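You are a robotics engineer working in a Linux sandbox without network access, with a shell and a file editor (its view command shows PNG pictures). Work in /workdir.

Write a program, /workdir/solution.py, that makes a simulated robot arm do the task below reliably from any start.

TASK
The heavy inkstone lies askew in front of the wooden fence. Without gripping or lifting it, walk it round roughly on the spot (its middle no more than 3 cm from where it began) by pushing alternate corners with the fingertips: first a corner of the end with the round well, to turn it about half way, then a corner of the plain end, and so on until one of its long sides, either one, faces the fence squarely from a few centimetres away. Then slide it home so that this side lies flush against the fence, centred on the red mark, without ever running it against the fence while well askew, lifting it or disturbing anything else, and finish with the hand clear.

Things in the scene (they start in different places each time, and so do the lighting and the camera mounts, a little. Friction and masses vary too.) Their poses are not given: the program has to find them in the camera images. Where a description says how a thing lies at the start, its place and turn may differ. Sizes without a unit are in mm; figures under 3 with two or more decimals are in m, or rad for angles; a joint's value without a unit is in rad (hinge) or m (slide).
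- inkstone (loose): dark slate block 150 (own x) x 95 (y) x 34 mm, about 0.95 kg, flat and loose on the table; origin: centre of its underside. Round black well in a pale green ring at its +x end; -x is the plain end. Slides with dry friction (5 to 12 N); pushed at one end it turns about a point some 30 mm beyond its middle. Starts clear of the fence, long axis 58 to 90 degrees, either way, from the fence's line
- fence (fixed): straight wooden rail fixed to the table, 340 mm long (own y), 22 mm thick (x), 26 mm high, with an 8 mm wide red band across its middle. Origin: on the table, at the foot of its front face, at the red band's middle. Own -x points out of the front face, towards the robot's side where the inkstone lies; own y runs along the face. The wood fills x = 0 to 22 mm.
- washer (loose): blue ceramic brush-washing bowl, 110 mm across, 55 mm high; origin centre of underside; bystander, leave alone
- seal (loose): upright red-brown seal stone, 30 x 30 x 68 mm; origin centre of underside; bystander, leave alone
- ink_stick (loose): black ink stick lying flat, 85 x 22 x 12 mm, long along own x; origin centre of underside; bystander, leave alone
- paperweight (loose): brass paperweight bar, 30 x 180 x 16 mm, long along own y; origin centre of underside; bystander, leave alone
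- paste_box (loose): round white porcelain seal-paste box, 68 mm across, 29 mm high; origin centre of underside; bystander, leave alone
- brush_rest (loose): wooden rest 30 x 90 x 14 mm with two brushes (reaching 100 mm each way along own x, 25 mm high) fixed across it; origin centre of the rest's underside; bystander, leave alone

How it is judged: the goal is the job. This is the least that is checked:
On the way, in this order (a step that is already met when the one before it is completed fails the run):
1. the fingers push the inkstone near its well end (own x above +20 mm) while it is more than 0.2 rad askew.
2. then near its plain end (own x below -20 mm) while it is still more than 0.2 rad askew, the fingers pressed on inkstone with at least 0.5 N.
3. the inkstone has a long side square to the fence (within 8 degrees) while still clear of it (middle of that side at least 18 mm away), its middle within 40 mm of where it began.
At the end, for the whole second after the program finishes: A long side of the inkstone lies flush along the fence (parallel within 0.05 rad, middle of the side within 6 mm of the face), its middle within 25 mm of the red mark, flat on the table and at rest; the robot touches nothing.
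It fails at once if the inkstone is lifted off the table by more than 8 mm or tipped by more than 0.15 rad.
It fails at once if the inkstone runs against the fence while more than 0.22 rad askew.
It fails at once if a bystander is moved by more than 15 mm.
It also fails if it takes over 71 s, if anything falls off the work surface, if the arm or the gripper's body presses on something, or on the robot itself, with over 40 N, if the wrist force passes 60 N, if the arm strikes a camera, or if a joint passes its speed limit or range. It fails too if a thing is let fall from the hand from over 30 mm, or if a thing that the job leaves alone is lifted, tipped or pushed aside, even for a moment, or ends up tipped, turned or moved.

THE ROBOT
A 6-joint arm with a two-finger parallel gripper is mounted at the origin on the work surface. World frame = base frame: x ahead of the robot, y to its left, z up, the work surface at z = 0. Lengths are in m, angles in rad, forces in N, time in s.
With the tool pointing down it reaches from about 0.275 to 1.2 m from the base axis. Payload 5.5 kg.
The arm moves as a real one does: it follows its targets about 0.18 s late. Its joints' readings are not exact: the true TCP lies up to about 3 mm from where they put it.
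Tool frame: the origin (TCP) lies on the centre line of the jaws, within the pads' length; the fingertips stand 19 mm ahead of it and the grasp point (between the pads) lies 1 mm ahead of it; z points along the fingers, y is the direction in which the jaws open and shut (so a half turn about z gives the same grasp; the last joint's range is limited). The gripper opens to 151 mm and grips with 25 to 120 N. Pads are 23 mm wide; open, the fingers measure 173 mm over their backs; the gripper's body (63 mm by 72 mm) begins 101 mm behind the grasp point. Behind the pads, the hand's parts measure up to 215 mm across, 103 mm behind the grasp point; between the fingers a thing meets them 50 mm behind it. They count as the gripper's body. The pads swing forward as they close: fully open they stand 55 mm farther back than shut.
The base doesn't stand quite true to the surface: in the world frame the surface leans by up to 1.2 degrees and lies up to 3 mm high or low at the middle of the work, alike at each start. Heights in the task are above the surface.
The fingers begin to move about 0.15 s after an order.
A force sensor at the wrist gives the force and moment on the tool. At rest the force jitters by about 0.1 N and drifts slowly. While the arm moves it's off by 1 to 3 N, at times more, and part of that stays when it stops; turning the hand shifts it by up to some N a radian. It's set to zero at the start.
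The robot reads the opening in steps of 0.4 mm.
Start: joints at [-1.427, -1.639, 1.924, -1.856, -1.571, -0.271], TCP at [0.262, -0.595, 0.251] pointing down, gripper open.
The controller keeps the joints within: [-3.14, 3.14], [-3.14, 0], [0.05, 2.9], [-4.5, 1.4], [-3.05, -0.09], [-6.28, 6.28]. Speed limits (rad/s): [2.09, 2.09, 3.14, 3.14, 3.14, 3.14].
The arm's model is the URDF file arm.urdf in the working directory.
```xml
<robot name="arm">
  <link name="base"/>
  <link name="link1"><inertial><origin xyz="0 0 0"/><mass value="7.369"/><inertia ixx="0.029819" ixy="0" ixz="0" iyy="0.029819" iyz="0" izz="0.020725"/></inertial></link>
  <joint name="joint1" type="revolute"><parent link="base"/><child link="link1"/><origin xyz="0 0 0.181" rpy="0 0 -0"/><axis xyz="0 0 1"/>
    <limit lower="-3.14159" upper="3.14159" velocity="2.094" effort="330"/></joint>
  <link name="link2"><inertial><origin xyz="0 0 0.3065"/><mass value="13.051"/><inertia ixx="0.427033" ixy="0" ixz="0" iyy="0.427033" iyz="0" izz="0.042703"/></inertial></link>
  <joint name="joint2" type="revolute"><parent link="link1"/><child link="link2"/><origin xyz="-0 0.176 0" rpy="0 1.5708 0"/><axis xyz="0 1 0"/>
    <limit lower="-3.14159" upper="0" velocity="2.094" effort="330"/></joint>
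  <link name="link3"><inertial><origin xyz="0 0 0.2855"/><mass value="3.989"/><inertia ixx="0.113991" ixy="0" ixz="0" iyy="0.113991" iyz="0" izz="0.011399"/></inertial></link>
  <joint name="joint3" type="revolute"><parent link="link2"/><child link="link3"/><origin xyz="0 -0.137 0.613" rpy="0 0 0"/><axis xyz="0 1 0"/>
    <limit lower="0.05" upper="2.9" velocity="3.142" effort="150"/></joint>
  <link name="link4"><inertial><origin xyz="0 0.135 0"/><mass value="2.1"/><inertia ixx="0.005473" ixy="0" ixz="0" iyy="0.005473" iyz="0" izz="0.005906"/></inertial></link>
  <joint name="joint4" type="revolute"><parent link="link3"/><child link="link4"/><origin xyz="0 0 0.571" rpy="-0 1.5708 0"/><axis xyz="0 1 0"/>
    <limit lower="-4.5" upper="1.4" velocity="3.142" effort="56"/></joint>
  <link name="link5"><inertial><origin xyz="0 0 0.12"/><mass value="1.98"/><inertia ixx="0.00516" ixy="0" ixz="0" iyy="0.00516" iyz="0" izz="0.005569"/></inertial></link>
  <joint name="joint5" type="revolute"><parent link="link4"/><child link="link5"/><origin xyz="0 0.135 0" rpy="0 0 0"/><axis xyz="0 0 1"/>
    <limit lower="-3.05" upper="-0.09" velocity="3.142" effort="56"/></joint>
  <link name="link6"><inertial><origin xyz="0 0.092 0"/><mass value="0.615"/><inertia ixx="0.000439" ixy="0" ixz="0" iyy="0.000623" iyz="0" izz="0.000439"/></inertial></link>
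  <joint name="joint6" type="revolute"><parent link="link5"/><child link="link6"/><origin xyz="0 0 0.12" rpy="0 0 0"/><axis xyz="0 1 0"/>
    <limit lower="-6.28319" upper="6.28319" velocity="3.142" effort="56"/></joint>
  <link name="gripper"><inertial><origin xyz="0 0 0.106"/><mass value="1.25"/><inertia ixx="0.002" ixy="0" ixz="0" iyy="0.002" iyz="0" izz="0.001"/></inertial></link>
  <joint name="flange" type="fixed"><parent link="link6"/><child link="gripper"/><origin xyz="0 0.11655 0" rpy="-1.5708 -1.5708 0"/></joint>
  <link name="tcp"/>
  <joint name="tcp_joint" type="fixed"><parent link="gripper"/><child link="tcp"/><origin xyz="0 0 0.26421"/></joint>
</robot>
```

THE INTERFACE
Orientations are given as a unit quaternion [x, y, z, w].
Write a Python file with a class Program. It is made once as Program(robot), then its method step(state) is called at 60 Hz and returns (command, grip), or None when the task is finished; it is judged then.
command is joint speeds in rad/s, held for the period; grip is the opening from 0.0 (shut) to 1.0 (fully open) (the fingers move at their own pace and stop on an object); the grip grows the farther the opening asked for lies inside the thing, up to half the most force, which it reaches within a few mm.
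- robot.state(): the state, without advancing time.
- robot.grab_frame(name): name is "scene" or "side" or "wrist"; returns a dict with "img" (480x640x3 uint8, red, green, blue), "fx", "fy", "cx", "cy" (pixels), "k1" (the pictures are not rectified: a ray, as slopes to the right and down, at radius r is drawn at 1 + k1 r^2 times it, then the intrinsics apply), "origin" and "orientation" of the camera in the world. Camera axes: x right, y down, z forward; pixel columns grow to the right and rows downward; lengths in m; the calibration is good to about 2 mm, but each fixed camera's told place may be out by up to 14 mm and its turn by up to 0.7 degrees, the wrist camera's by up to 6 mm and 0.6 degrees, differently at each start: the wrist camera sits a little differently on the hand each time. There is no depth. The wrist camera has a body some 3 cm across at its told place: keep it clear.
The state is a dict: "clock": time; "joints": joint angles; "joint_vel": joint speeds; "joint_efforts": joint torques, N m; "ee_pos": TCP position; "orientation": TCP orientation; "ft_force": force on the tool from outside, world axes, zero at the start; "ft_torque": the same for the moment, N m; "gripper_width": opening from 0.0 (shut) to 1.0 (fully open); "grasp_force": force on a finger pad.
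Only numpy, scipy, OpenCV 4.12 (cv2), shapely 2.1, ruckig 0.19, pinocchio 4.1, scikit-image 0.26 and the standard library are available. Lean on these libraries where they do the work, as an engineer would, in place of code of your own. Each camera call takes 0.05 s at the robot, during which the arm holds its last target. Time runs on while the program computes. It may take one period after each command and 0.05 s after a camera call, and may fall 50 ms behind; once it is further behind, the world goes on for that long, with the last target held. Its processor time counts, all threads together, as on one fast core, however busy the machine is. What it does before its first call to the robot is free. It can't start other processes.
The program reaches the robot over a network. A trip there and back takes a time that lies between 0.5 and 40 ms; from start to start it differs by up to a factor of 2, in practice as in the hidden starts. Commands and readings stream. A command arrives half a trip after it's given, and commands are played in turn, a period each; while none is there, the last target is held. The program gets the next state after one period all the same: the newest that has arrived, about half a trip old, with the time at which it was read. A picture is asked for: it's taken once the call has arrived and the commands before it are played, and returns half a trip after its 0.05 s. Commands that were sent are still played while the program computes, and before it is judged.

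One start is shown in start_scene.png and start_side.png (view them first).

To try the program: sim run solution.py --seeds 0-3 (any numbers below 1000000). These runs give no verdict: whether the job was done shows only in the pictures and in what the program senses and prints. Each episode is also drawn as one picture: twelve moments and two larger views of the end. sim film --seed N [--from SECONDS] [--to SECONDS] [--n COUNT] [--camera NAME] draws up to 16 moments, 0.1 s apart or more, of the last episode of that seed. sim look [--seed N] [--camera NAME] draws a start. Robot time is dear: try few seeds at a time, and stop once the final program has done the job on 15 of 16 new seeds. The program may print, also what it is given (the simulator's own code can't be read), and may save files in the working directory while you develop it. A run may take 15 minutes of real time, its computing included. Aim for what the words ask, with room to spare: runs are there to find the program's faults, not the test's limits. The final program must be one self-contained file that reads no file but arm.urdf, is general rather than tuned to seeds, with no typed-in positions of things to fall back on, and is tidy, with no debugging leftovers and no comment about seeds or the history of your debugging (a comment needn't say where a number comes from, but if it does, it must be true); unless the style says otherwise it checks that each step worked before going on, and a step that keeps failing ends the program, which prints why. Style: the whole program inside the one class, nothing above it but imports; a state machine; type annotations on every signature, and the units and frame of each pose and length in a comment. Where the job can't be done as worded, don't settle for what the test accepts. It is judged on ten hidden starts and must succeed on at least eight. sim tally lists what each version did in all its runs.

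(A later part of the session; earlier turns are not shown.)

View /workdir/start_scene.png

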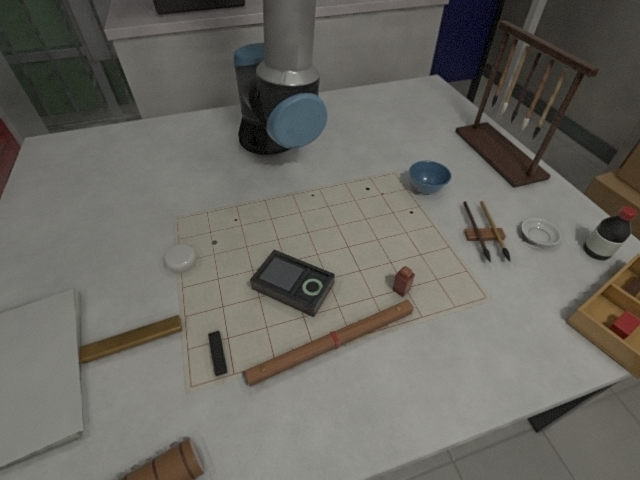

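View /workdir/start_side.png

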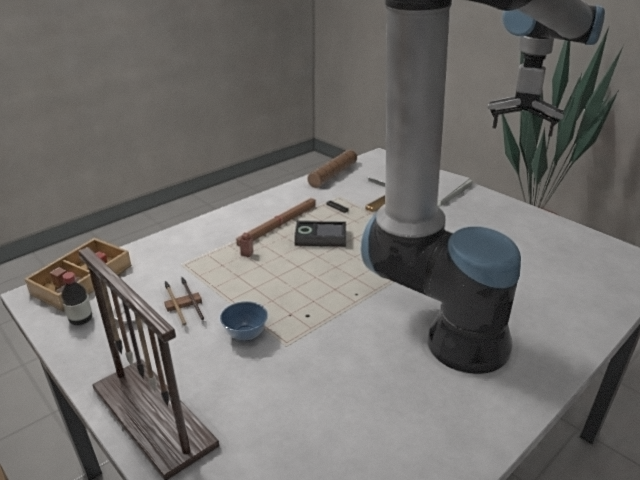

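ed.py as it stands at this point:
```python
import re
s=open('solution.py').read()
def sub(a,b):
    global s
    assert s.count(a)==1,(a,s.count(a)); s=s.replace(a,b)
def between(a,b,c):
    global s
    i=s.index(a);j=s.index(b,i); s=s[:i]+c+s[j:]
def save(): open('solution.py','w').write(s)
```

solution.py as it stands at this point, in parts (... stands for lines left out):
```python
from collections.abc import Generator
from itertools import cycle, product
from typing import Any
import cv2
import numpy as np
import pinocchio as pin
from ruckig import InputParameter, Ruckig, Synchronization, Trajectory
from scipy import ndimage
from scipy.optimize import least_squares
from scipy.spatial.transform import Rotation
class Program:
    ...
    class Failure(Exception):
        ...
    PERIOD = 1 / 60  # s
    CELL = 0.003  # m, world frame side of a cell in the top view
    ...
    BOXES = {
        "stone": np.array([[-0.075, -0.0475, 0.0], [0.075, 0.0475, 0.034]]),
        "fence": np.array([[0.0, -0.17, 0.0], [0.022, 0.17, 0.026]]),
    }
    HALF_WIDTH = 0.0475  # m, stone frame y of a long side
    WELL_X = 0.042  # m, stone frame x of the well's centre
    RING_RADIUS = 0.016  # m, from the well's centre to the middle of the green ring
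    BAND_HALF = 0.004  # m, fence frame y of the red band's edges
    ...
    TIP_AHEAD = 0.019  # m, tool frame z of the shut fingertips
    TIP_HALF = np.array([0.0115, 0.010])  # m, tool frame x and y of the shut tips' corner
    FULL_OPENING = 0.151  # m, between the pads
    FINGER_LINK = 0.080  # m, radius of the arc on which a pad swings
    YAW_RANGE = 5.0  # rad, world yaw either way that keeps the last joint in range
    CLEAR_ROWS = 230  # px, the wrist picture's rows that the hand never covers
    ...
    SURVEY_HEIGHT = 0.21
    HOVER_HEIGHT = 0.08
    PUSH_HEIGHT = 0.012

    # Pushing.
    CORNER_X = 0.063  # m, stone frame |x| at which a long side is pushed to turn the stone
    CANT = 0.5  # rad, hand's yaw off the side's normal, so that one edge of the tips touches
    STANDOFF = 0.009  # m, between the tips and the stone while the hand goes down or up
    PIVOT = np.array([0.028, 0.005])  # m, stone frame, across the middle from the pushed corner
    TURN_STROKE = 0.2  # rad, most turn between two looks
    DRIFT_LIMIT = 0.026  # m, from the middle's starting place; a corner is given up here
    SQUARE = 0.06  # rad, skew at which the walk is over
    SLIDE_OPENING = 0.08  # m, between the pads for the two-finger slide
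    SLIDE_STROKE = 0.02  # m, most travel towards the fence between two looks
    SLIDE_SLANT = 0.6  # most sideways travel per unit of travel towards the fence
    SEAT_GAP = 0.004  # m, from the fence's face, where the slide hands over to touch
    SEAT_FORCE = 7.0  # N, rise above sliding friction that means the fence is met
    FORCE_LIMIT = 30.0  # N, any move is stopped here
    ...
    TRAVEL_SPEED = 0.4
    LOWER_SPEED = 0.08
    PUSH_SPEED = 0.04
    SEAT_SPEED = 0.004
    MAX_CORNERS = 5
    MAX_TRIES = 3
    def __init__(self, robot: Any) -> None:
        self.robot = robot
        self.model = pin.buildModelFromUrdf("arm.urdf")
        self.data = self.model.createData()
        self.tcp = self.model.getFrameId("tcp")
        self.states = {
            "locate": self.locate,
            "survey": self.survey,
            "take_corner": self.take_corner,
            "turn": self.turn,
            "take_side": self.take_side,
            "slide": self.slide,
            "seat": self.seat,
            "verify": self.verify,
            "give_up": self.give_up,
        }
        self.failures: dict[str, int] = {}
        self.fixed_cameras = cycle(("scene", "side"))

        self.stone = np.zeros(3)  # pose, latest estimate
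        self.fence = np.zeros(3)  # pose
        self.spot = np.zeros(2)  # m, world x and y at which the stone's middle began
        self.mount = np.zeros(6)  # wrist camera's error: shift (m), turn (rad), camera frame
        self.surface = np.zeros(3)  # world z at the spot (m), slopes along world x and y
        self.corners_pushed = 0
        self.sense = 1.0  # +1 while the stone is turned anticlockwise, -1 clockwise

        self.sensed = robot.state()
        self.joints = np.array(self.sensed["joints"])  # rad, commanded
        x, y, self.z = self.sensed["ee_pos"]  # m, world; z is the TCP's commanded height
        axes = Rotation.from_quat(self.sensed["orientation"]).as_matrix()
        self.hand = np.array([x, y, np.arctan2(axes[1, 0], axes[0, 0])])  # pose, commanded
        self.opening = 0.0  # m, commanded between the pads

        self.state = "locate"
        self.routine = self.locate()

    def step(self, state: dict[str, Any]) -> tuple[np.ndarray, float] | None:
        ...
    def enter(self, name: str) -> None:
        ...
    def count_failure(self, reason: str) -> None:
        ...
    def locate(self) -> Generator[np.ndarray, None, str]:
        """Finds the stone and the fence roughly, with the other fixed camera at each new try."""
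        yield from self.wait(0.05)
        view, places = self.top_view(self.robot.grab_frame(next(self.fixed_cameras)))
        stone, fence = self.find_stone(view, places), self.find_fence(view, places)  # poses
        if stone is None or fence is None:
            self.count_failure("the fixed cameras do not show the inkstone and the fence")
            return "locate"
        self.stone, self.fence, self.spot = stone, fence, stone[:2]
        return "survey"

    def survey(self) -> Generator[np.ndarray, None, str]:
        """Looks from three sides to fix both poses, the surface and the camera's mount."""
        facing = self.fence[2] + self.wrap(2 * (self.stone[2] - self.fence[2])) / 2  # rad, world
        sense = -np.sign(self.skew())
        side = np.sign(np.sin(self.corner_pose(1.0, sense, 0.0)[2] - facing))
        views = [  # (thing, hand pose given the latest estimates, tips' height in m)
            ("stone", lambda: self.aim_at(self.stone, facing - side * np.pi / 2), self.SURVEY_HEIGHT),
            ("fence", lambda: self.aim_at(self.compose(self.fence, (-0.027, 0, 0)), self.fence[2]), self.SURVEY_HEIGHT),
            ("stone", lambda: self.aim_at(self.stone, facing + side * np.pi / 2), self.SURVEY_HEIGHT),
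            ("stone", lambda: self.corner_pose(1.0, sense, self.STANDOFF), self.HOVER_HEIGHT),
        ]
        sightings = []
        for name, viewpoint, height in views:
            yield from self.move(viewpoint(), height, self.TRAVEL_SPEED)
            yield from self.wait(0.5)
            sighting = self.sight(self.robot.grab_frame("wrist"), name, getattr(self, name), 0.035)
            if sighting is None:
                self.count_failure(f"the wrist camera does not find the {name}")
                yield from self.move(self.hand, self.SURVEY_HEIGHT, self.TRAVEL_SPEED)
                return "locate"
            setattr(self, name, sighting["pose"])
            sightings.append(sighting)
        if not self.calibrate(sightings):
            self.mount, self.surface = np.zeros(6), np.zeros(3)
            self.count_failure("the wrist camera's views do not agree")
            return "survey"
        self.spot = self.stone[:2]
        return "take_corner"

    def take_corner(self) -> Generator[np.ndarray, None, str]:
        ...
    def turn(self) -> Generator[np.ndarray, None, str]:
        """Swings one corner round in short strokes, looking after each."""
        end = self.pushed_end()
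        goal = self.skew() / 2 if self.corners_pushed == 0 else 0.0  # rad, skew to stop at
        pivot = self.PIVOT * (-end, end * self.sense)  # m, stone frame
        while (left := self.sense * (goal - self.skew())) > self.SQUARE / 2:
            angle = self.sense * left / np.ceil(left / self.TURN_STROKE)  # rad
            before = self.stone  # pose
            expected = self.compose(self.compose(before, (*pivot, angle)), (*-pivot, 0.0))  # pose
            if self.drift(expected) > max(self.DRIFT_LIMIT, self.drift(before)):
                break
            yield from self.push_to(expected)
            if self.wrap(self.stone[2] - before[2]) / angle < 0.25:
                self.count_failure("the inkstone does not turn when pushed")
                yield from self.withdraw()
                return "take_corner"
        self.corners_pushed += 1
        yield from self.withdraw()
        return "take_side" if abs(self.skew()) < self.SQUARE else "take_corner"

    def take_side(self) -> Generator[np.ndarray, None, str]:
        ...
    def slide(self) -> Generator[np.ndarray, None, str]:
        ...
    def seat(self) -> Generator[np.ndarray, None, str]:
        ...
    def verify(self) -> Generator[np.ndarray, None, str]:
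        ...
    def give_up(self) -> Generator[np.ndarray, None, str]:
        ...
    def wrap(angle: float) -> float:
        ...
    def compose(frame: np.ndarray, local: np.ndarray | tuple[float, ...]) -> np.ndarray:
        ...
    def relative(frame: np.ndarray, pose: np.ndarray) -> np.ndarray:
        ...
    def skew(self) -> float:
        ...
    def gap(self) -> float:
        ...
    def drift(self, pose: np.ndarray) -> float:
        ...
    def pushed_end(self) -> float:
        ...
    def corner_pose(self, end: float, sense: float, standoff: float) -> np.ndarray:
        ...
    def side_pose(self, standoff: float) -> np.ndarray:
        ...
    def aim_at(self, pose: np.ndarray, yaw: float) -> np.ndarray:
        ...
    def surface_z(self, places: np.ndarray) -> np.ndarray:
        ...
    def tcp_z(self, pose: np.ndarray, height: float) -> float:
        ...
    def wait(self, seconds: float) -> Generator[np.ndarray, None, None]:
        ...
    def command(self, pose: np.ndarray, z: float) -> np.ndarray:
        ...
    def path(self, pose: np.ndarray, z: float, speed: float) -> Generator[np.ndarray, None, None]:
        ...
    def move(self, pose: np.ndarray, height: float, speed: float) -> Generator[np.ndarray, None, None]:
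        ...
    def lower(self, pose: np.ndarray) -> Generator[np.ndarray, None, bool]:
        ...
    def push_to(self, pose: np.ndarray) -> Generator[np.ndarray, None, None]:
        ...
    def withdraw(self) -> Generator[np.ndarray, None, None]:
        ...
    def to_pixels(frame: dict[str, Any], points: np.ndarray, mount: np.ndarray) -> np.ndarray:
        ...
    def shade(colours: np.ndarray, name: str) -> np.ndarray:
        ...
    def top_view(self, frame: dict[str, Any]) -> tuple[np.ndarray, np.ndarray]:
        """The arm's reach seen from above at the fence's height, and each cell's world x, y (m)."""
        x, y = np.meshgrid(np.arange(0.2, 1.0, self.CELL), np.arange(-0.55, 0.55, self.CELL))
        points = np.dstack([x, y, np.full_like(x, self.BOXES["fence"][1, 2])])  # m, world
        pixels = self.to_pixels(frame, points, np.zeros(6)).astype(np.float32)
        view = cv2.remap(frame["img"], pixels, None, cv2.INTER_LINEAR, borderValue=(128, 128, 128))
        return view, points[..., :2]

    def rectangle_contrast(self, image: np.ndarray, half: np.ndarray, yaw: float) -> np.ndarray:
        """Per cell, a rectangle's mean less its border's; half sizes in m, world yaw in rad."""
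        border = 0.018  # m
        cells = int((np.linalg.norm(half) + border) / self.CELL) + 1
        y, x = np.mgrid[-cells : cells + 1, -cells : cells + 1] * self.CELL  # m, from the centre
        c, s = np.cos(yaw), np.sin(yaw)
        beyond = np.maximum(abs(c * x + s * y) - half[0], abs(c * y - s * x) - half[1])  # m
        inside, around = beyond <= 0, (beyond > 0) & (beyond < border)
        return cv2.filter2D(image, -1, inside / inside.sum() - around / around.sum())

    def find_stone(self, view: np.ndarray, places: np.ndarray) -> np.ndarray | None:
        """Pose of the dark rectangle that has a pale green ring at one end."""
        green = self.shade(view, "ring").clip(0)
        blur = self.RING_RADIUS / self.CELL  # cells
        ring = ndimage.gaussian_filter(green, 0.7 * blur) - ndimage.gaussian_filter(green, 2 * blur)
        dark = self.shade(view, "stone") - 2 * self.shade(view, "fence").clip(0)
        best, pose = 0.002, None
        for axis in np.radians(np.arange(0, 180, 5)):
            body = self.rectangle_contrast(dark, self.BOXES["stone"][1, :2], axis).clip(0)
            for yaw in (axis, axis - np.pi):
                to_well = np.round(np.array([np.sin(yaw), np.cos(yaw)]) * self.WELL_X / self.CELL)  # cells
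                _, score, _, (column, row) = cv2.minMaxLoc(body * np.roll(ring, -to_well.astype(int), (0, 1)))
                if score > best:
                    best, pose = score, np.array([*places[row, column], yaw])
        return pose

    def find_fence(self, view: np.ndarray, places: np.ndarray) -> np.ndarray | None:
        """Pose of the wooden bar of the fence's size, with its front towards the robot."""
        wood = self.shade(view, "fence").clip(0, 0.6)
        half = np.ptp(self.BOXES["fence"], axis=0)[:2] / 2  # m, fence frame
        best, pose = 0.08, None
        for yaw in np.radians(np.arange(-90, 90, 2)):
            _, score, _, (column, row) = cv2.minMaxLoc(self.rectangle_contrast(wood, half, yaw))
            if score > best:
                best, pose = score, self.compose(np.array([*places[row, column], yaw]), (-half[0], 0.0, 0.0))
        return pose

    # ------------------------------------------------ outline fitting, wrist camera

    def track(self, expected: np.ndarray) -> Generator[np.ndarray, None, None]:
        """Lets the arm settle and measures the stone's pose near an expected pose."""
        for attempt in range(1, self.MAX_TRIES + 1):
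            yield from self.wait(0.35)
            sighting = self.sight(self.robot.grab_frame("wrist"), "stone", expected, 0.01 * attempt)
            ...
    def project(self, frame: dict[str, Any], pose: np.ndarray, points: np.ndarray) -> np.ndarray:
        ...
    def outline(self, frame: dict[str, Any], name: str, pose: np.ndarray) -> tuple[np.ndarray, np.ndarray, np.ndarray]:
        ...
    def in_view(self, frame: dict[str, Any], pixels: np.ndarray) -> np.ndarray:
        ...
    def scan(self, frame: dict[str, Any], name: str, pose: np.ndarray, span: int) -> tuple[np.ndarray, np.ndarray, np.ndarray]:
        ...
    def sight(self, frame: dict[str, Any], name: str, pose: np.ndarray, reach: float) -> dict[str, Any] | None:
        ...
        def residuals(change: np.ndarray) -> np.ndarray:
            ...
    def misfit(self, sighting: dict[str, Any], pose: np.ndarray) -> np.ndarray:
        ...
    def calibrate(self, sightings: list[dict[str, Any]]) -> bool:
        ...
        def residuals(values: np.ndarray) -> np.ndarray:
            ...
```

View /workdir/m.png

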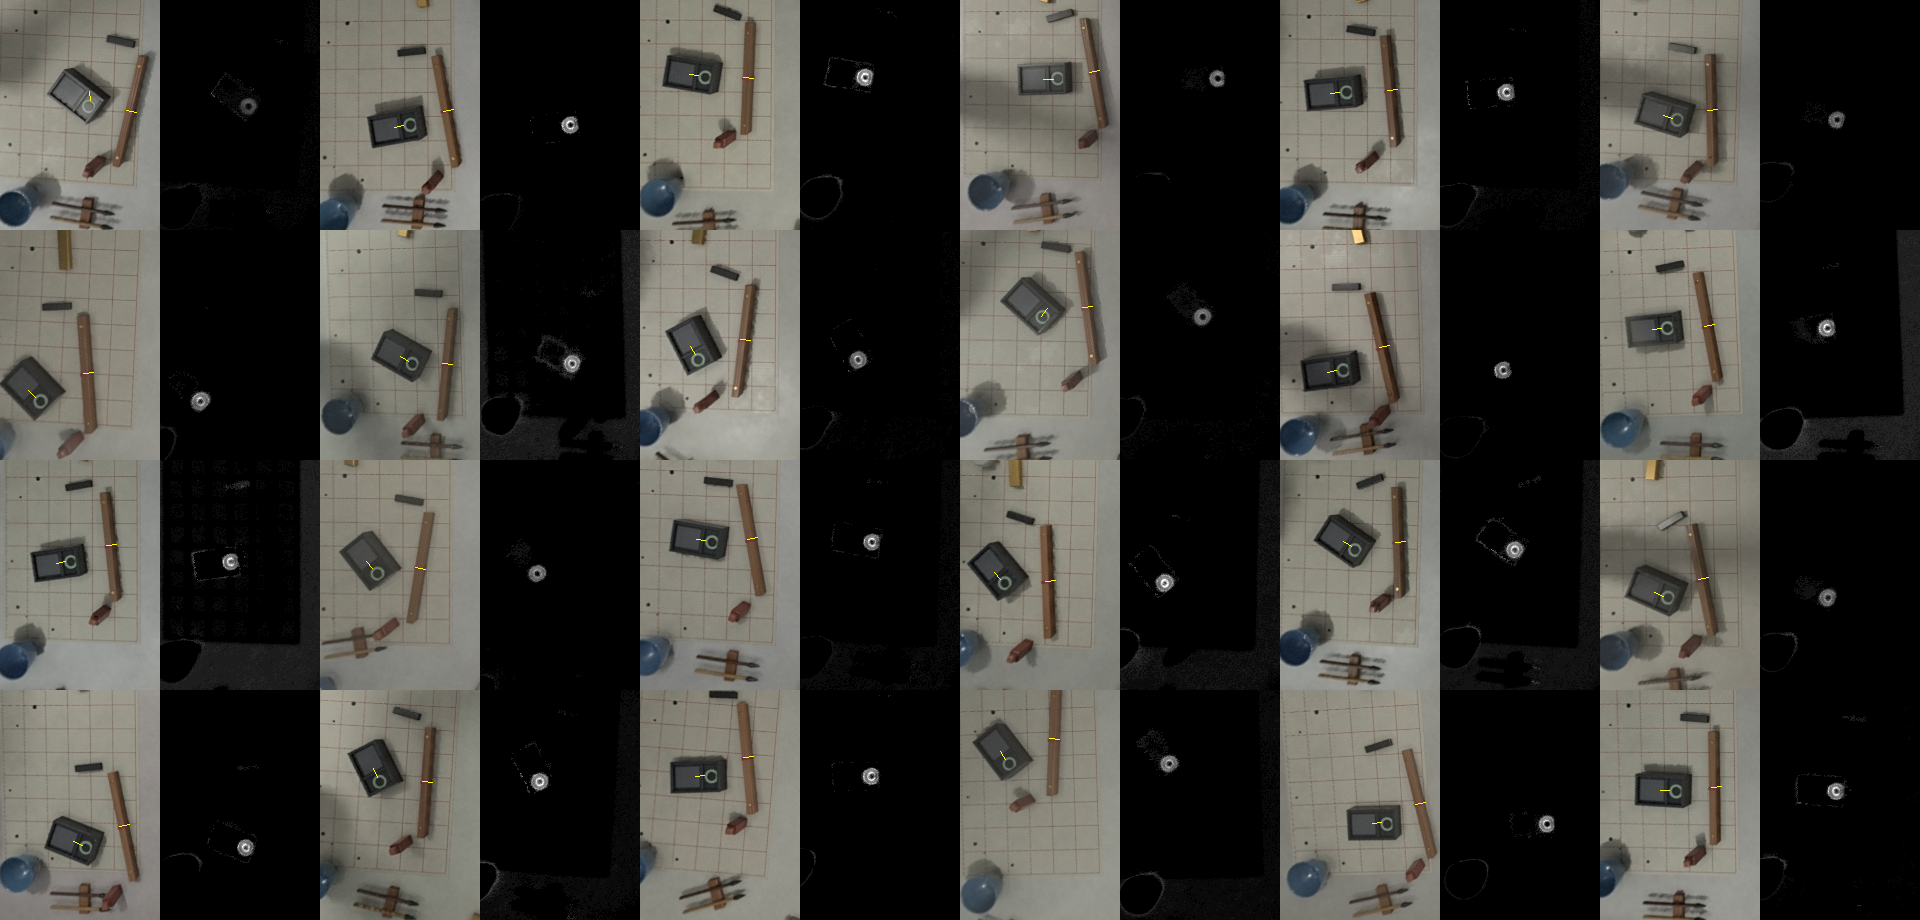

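```bash
cd /workdir; cat > t2.py <<'E'
import pickle,glob,cv2,numpy as np
from solution import Program
l=pickle.load(open(sorted(glob.glob('data/p_*'))[0],'rb'))
class R: state=lambda s:l[0]['st']
P=Program(R());out=[]
for i in range(1,26):
    if i==7: continue
    f=dict(l[0]);f['img']=cv2.imread(f'pics/look_{i}.png')[...,::-1].copy()
    v,pl=P.top_view(f);p=P.find_stone(v,pl);F=P.find_fence(v,pl);print(i,p.round(3),(P.relative(F,p)*[1e3,1e3,57.3]).round())
    im=cv2.resize(v[...,::-1],None,fx=3,fy=3)
    c=np.array([(P.compose(p,(x,y,0))[:2]-pl[0,0])/P.CELL*3+1 for x,y in [(.075,.0475),(.085,0),(.075,-.0475),(-.075,-.0475),(-.075,.0475)]]).astype(np.int32)
    cv2.polylines(im,[c],True,(0,255,255));m=c.mean(0).astype(int);out.append(im[m[1]-130:m[1]+130,m[0]-130:m[0]+130])
cv2.imwrite('m.png',np.vstack([np.hstack(out[i:i+6]) for i in range(0,24,6)]))
for fn in sorted(glob.glob('data/p_*')):
    l=pickle.load(open(fn,'rb'))
    for f in l[:6]:
        if f['name']!='wrist': v,pl=P.top_view(f);print(f['name'],P.find_stone(v,pl),P.find_fence(v,pl))
E
python3 t2.py
```

View /workdir/m.png

```text
1 [ 0.617 -0.007  1.396] [-123.  -28.   66.]
2 [ 0.572  0.101 -0.175] [-154.   20.    0.]
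3 [ 0.497 -0.058  0.175] [-163.   -6.    8.]
4 [ 0.599 -0.043  0.   ] [-140.   -5.   10.]
5 [ 0.5   -0.001 -0.087] [-172.  -10.    1.]
6 [0.539 0.065 0.349] [-133.   10.   22.]
8 [0.434 0.2   0.785] [-169.   39.   49.]
9 [0.59  0.098 0.524] [-129.   -9.   24.]
10 [0.5   0.068 1.047] [-148.   35.   54.]
11 [ 0.611 -0.046  2.182] [-105.  -13.  133.]
12 [ 0.491  0.146 -0.175] [-169.   38.    2.]
13 [ 0.506  0.017 -0.087] [-155.  -26.    7.]
14 [ 0.518  0.029 -0.175] [-156.   37.   -4.]
15 [0.488 0.023 0.873] [-149.    7.   40.]
16 [ 0.518 -0.043  0.175] [-151.  -29.   20.]
17 [0.452 0.056 0.873] [-153.  -33.   52.]
18 [ 0.539 -0.037  0.611] [-157.   -9.   37.]
19 [0.512 0.116 0.436] [-138.   13.   35.]
20 [0.569 0.173 0.436] [-145.   13.   37.]
21 [ 0.509 -0.046  1.134] [-151.  -31.   61.]
22 [ 0.515 -0.022 -0.087] [-150.   40.    1.]
23 [ 0.47  -0.097  0.96 ] [-147.   42.   53.]
24 [ 0.626  0.119 -0.087] [-140.   21.    9.]
25 [0.53  0.02  0.087] [-154.    3.    7.]
scene [ 0.497      -0.058       0.17453293] [ 0.6600067  -0.04638389  0.03490659]
side [ 0.542      -0.043      -0.95993109] [0.98261611 0.4170067  1.53588974]
scene [ 0.497      -0.058       0.17453293] [ 0.6600067  -0.04638389  0.03490659]
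side [ 0.542      -0.043      -0.95993109] [0.98261611 0.4170067  1.53588974]
scene [ 0.566       0.107      -0.17453293] [ 0.71416711  0.06091013 -0.17453293]
side [ 0.608       0.101      -0.17453293] [ 0.71424038  0.09128703 -0.20943951]
scene [ 0.566       0.107      -0.17453293] [ 0.71416711  0.06091013 -0.17453293]
side [ 0.608       0.101      -0.17453293] [ 0.71424038  0.09128703 -0.20943951]
scene [0.593      0.005      1.13446401] [0.71724038 0.05971297 0.20943951]
side [0.554      0.023      0.61086524] [0.68416711 0.06908987 0.17453293]
scene [0.593      0.005      1.13446401] [0.71724038 0.05971297 0.20943951]
side [0.554      0.023      0.61086524] [0.68416711 0.06908987 0.17453293]
scene [ 0.629      -0.016       3.05432619] [ 0.70510705 -0.0294691  -0.13962634]
side [ 0.56  -0.001  0.   ] [ 0.99008987  0.46883289 -1.3962634 ]
scene [ 0.629      -0.016       3.05432619] [ 0.70510705 -0.0294691  -0.13962634]
side [ 0.56  -0.001  0.   ] [ 0.99008987  0.46883289 -1.3962634 ]
```

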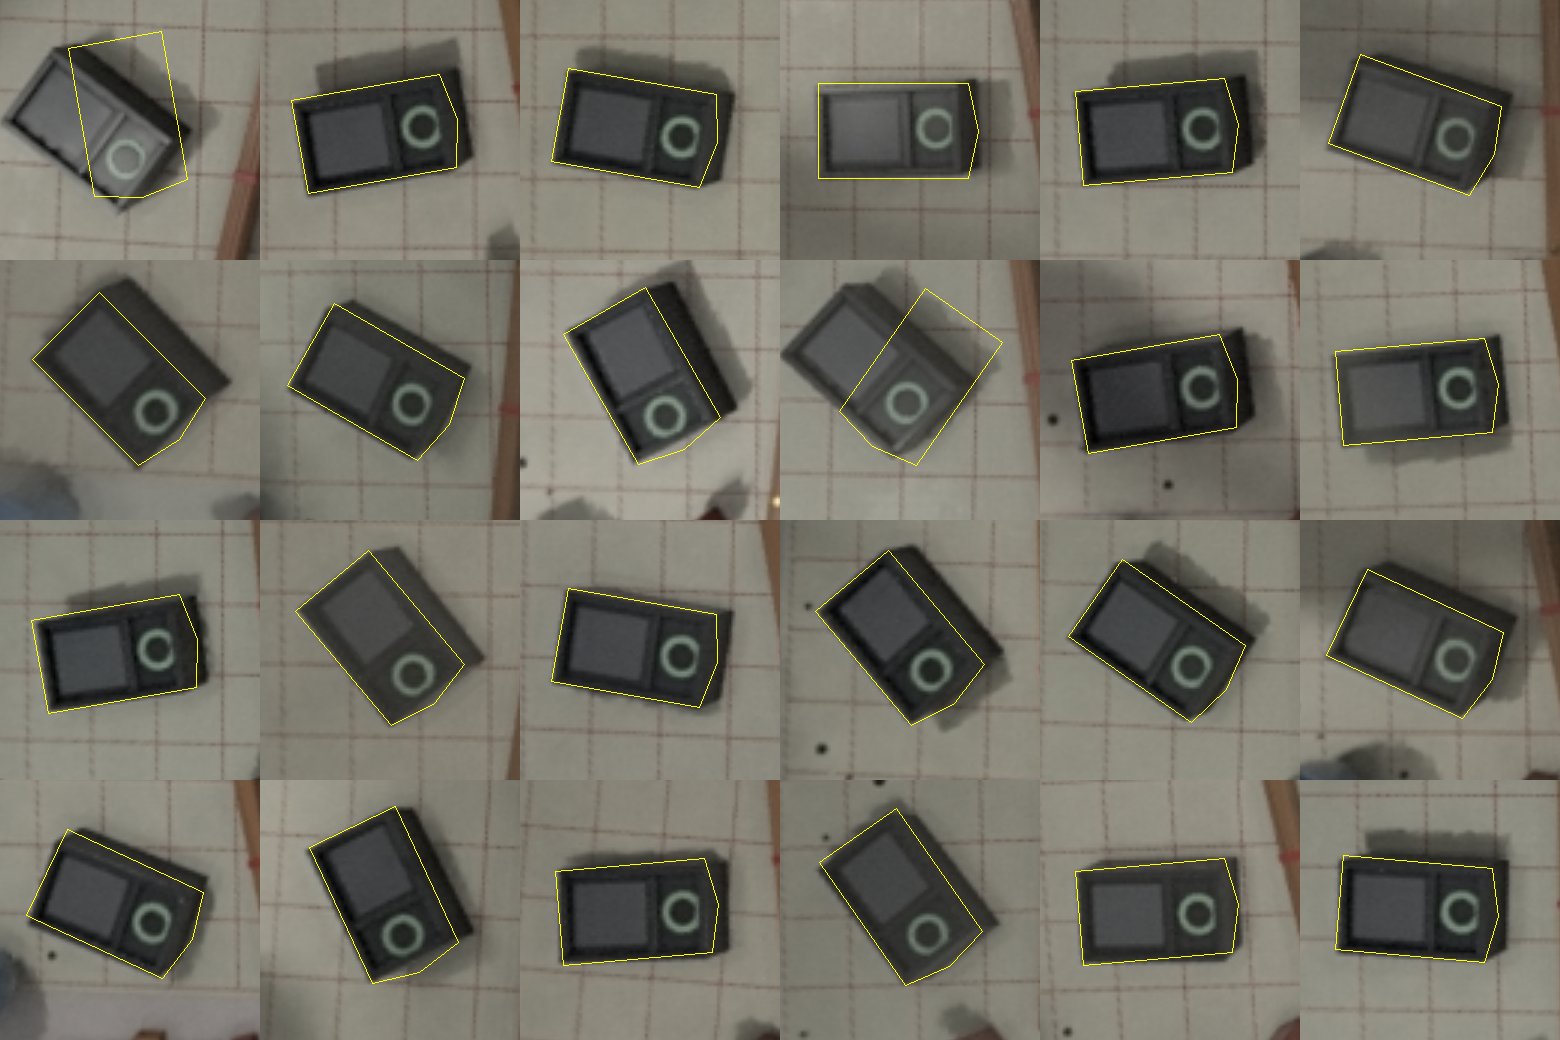

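```bash
cd /workdir; python3 - <<'E'
from ed import *
sub('''dark = self.shade(view, "stone") - 2 * self.shade(view, "fence").clip(0)''','''dark = ndimage.grey_closing(ndimage.median_filter(self.shade(view, "stone"), 3), 5)
        dark = np.minimum(dark, np.median(dark) + 0.5)  # a top under glare counts like a shaded side''')
sub('''        stone, fence = self.find_stone(view, places), self.find_fence(view, places)  # poses
        if stone is None or fence is None:''','''        stone = self.find_stone(view, places)  # pose
        fence = None if stone is None else self.find_fence(view, places, stone)  # pose
        if fence is None:''')
sub('''places: np.ndarray) -> np.ndarray | None:
        """Pose of the wooden bar of the fence's size, with its front towards the robot."""
        wood = self.shade(view, "fence").clip(0, 0.6)
''','''places: np.ndarray, stone: np.ndarray) -> np.ndarray | None:
        """Pose of the fence-sized wooden bar near the stone's pose, its front towards the robot."""
        near = np.linalg.norm(places - stone[:2], axis=2) < 0.27  # m, from the stone's middle
        wood = self.shade(view, "fence").clip(0, 0.6)
''')
sub("cv2.minMaxLoc(self.rectangle_contrast(wood, half, yaw))","cv2.minMaxLoc(near * self.rectangle_contrast(wood, half, yaw))")
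sub('''        goal = self.skew() / 2 if self.corners_pushed == 0 else 0.0  # rad, skew to stop at
''','''        goal = self.half_way if self.corners_pushed == 0 else 0.0  # rad, skew to stop at
''')
sub('''        self.spot = self.stone[:2]
        return''','''        self.spot = self.stone[:2]
        self.half_way = np.sign(self.skew()) * max(abs(self.skew()) / 2, self.PLAIN_SHARE)
        return''')
sub("        self.corners_pushed = 0\n","        self.half_way = 0.0  # rad, skew at which the first corner is left\n        self.corners_pushed = 0\n")
sub("    DRIFT_LIMIT =","    PLAIN_SHARE = 0.3  # rad, least turn that the first corner leaves to the second\n    DRIFT_LIMIT =")
save()
E
sed -i 's/F=P.find_fence(v,pl)/F=P.find_fence(v,pl,p)/; s/P.find_fence(v,pl))/P.find_fence(v,pl,P.find_stone(v,pl)))/' t2.py; python3 t2.py | tail -16
```

View /workdir/m.png

```text
scene [ 0.497      -0.055       0.17453293] [ 0.6600067  -0.04638389  0.03490659]
side [ 0.539      -0.043      -0.95993109] [ 0.6690067  -0.06138389  0.03490659]
scene [ 0.497      -0.055       0.17453293] [ 0.6600067  -0.04638389  0.03490659]
side [ 0.527      -0.085       0.26179939] [ 0.6690067  -0.06138389  0.03490659]
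scene [ 0.563       0.11       -0.17453293] [ 0.71416711  0.06091013 -0.17453293]
side [ 0.608       0.101      -0.17453293] [ 0.71424038  0.09128703 -0.20943951]
scene [ 0.563       0.11       -0.17453293] [ 0.71416711  0.06091013 -0.17453293]
side [ 0.608       0.101      -0.17453293] [ 0.71424038  0.09128703 -0.20943951]
scene [0.623      0.029      2.18166156] [0.71724038 0.05971297 0.20943951]
side [0.554      0.023      0.61086524] [0.68416711 0.06908987 0.17453293]
scene [0.623      0.029      2.18166156] [0.71724038 0.05971297 0.20943951]
side [0.557     0.02      0.6981317] [0.68416711 0.06908987 0.17453293]
scene [ 0.551 -0.01   0.   ] [ 0.70510705 -0.0294691  -0.13962634]
side [ 0.56  -0.004  0.   ] [ 0.51366338 -0.22076222  0.34906585]
scene [ 0.551 -0.01   0.   ] [ 0.70510705 -0.0294691  -0.13962634]
side [ 0.56  -0.004  0.   ] [ 0.52853838 -0.27439919  0.31415927]
```

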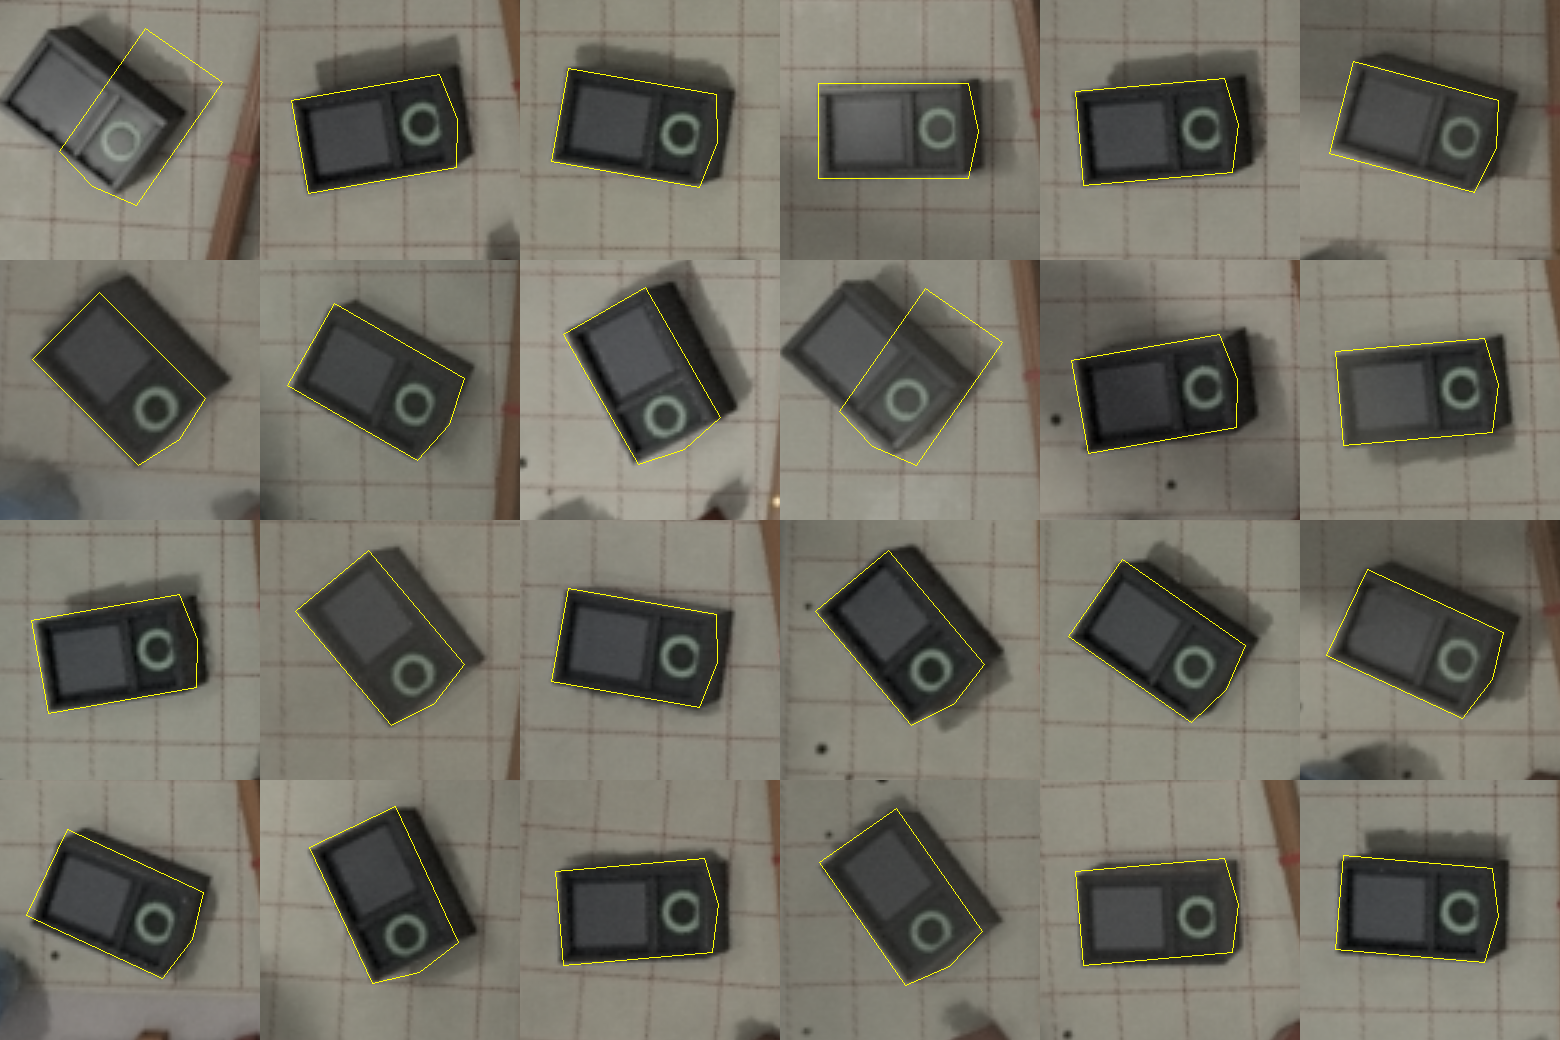

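```bash
cd /workdir; python3 - <<'E'
from ed import *
between("    def rectangle_contrast","    # ------------------------------------------------ outline",'''    def find_well(self, view: np.ndarray, places: np.ndarray) -> np.ndarray | None:
        """World x and y (m) of the greenest ring-sized spot in a top view."""
        green = self.shade(view, "ring").clip(0)
        radius = self.RING_RADIUS / self.CELL  # cells
        spots = ndimage.gaussian_filter(green, 0.7 * radius) - ndimage.gaussian_filter(green, 2 * radius)
        _, score, _, (column, row) = cv2.minMaxLoc(spots)
        return places[row, column] if score > 0.008 else None

    def find_stone(self, frame: dict[str, Any], well: np.ndarray) -> np.ndarray:
        """The pose, about the well at world x and y (m), whose silhouette stands out darkest."""
        dark = self.shade(frame["img"], "stone")
        corners = np.array(list(product(*self.BOXES["stone"].T)))  # m, stone frame

        def contrast(pose: np.ndarray) -> float:
            hull = cv2.convexHull(np.rint(self.project(frame, pose, corners)).astype(np.int32))
            inside = cv2.fillConvexPoly(np.zeros(dark.shape, np.uint8), hull, 1)
            around = cv2.dilate(inside, np.ones((9, 9), np.uint8)) - inside
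            return cv2.mean(dark, inside)[0] - cv2.mean(dark, around)[0]

        yaws = np.radians(np.arange(-180, 180, 4))
        return max((self.compose(np.array([*well, yaw]), (-self.WELL_X, 0.0, 0.0)) for yaw in yaws), key=contrast)

    def find_fence(self, view: np.ndarray, places: np.ndarray, well: np.ndarray) -> np.ndarray | None:
        """Pose of the fence-sized wooden bar near the well (world x and y, m), facing the robot."""
        near = np.linalg.norm(places - well, axis=2) < 0.22  # m, from the well
        wood = self.shade(view, "fence").clip(0, 0.6)
        half = np.ptp(self.BOXES["fence"], axis=0) / 2  # m, fence frame
        border = 0.018  # m, of bare surface round the bar
        cells = int((half[1] + border) / self.CELL) + 1
        y, x = np.mgrid[-cells : cells + 1, -cells : cells + 1] * self.CELL  # m, world, from the bar's centre
        best, pose = 0.08, None
        for yaw in np.radians(np.arange(-90, 90, 2)):
            c, s = np.cos(yaw), np.sin(yaw)
            beyond = np.maximum(abs(c * x + s * y) - half[0], abs(c * y - s * x) - half[1])  # m, outside the bar
            inside, around = beyond <= 0, (beyond > 0) & (beyond < border)
            contrast = cv2.filter2D(wood, -1, inside / inside.sum() - around / around.sum())
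            _, score, _, (column, row) = cv2.minMaxLoc(near * contrast)
            if score > best:
                best, pose = score, self.compose(np.array([*places[row, column], yaw]), (-half[0], 0.0, 0.0))
        return pose

''')
between("        view, places = self.top_view(","        if fence is None",'''        self.mount, self.surface = np.zeros(6), np.zeros(3)
        frame = self.robot.grab_frame(next(self.fixed_cameras))
        view, places = self.top_view(frame)
        well = self.find_well(view, places)  # m, world x and y
        fence = None if well is None else self.find_fence(view, places, well)  # pose
''')
sub("= stone, fence, stone[:2]","= self.find_stone(frame, well), fence, well")
save()
E
sed -i 's/P.find_fence(v,pl,P.find_stone(v,pl))/P.find_fence(v,pl,P.find_well(v,pl))/; s/P.find_fence(v,pl,p)/P.find_fence(v,pl,P.find_well(v,pl))/; s/P.find_stone(v,pl)/P.find_stone(f,P.find_well(v,pl))/' t2.py; python3 t2.py
```

View /workdir/m.png

```text
1 [0.583 0.004 0.628] [-153.   -9.   22.]
2 [ 0.573  0.101 -0.209] [-153.   20.   -2.]
3 [ 0.497 -0.058  0.14 ] [-163.   -6.    6.]
4 [ 0.593 -0.04   0.   ] [-147.   -3.   10.]
5 [ 0.5   -0.004 -0.07 ] [-172.  -13.    2.]
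6 [0.536 0.066 0.349] [-137.   10.   22.]
8 [0.44  0.198 0.768] [-163.   37.   48.]
9 [0.587 0.094 0.559] [-132.  -13.   26.]
10 [0.506 0.069 1.117] [-143.   35.   58.]
11 [ 0.559 -0.056  0.838] [-155.  -31.   56.]
12 [ 0.491  0.143 -0.14 ] [-168.   35.    4.]
13 [ 0.503  0.017 -0.07 ] [-158.  -27.    8.]
14 [ 0.515  0.029 -0.14 ] [-158.   36.   -2.]
15 [0.495 0.02  0.908] [-143.    3.   42.]
16 [ 0.521 -0.043  0.14 ] [-148.  -28.   18.]
17 [0.456 0.053 0.908] [-149.  -36.   54.]
18 [ 0.54  -0.04   0.698] [-156.  -12.   42.]
19 [0.511 0.111 0.489] [-138.    9.   38.]
20 [0.567 0.174 0.419] [-148.   13.   36.]
21 [ 0.511 -0.046  1.187] [-148.  -31.   64.]
22 [ 0.515 -0.022  0.   ] [-150.   40.    6.]
23 [ 0.471 -0.099  0.977] [-146.   40.   54.]
24 [ 0.623  0.119 -0.07 ] [-142.   20.   10.]
25 [0.53 0.02 0.07] [-154.    3.    6.]
scene [ 0.4979178  -0.05773229  0.20943951] [ 0.6600067  -0.04638389  0.03490659]
side [ 0.52410231 -0.07292977  0.06981317] [ 0.6690067  -0.06138389  0.03490659]
scene [ 0.49740874 -0.05784527  0.13962634] [ 0.6600067  -0.04638389  0.03490659]
side [ 0.52410231 -0.07592977  0.06981317] [ 0.6690067  -0.06138389  0.03490659]
scene [ 0.56640874  0.10684527 -0.13962634] [ 0.71416711  0.06091013 -0.17453293]
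side [ 0.6059178   0.10673229 -0.20943951] [ 0.71424038  0.09128703 -0.20943951]
scene [ 0.56640874  0.10684527 -0.13962634] [ 0.71416711  0.06091013 -0.17453293]
side [ 0.6059178   0.10673229 -0.20943951] [ 0.71424038  0.09128703 -0.20943951]
scene [0.57102129 0.01931302 0.62831853] [0.71724038 0.05971297 0.20943951]
side [0.5529162  0.03028219 0.48869219] [0.68416711 0.06908987 0.17453293]
scene [0.56938198 0.02174339 0.55850536] [0.71724038 0.05971297 0.20943951]
side [0.5529162  0.03028219 0.48869219] [0.68416711 0.06908987 0.17453293]
scene [ 0.551 -0.007  0.   ] [ 0.70510705 -0.0294691  -0.13962634]
side [ 0.56010231  0.00192977 -0.06981317] [ 0.51053838 -0.20539919  0.31415927]
scene [ 0.55110231 -0.00992977  0.06981317] [ 0.70510705 -0.0294691  -0.13962634]
side [ 0.56010231  0.00192977 -0.06981317] [ 0.69024038  0.00428703 -0.20943951]
```

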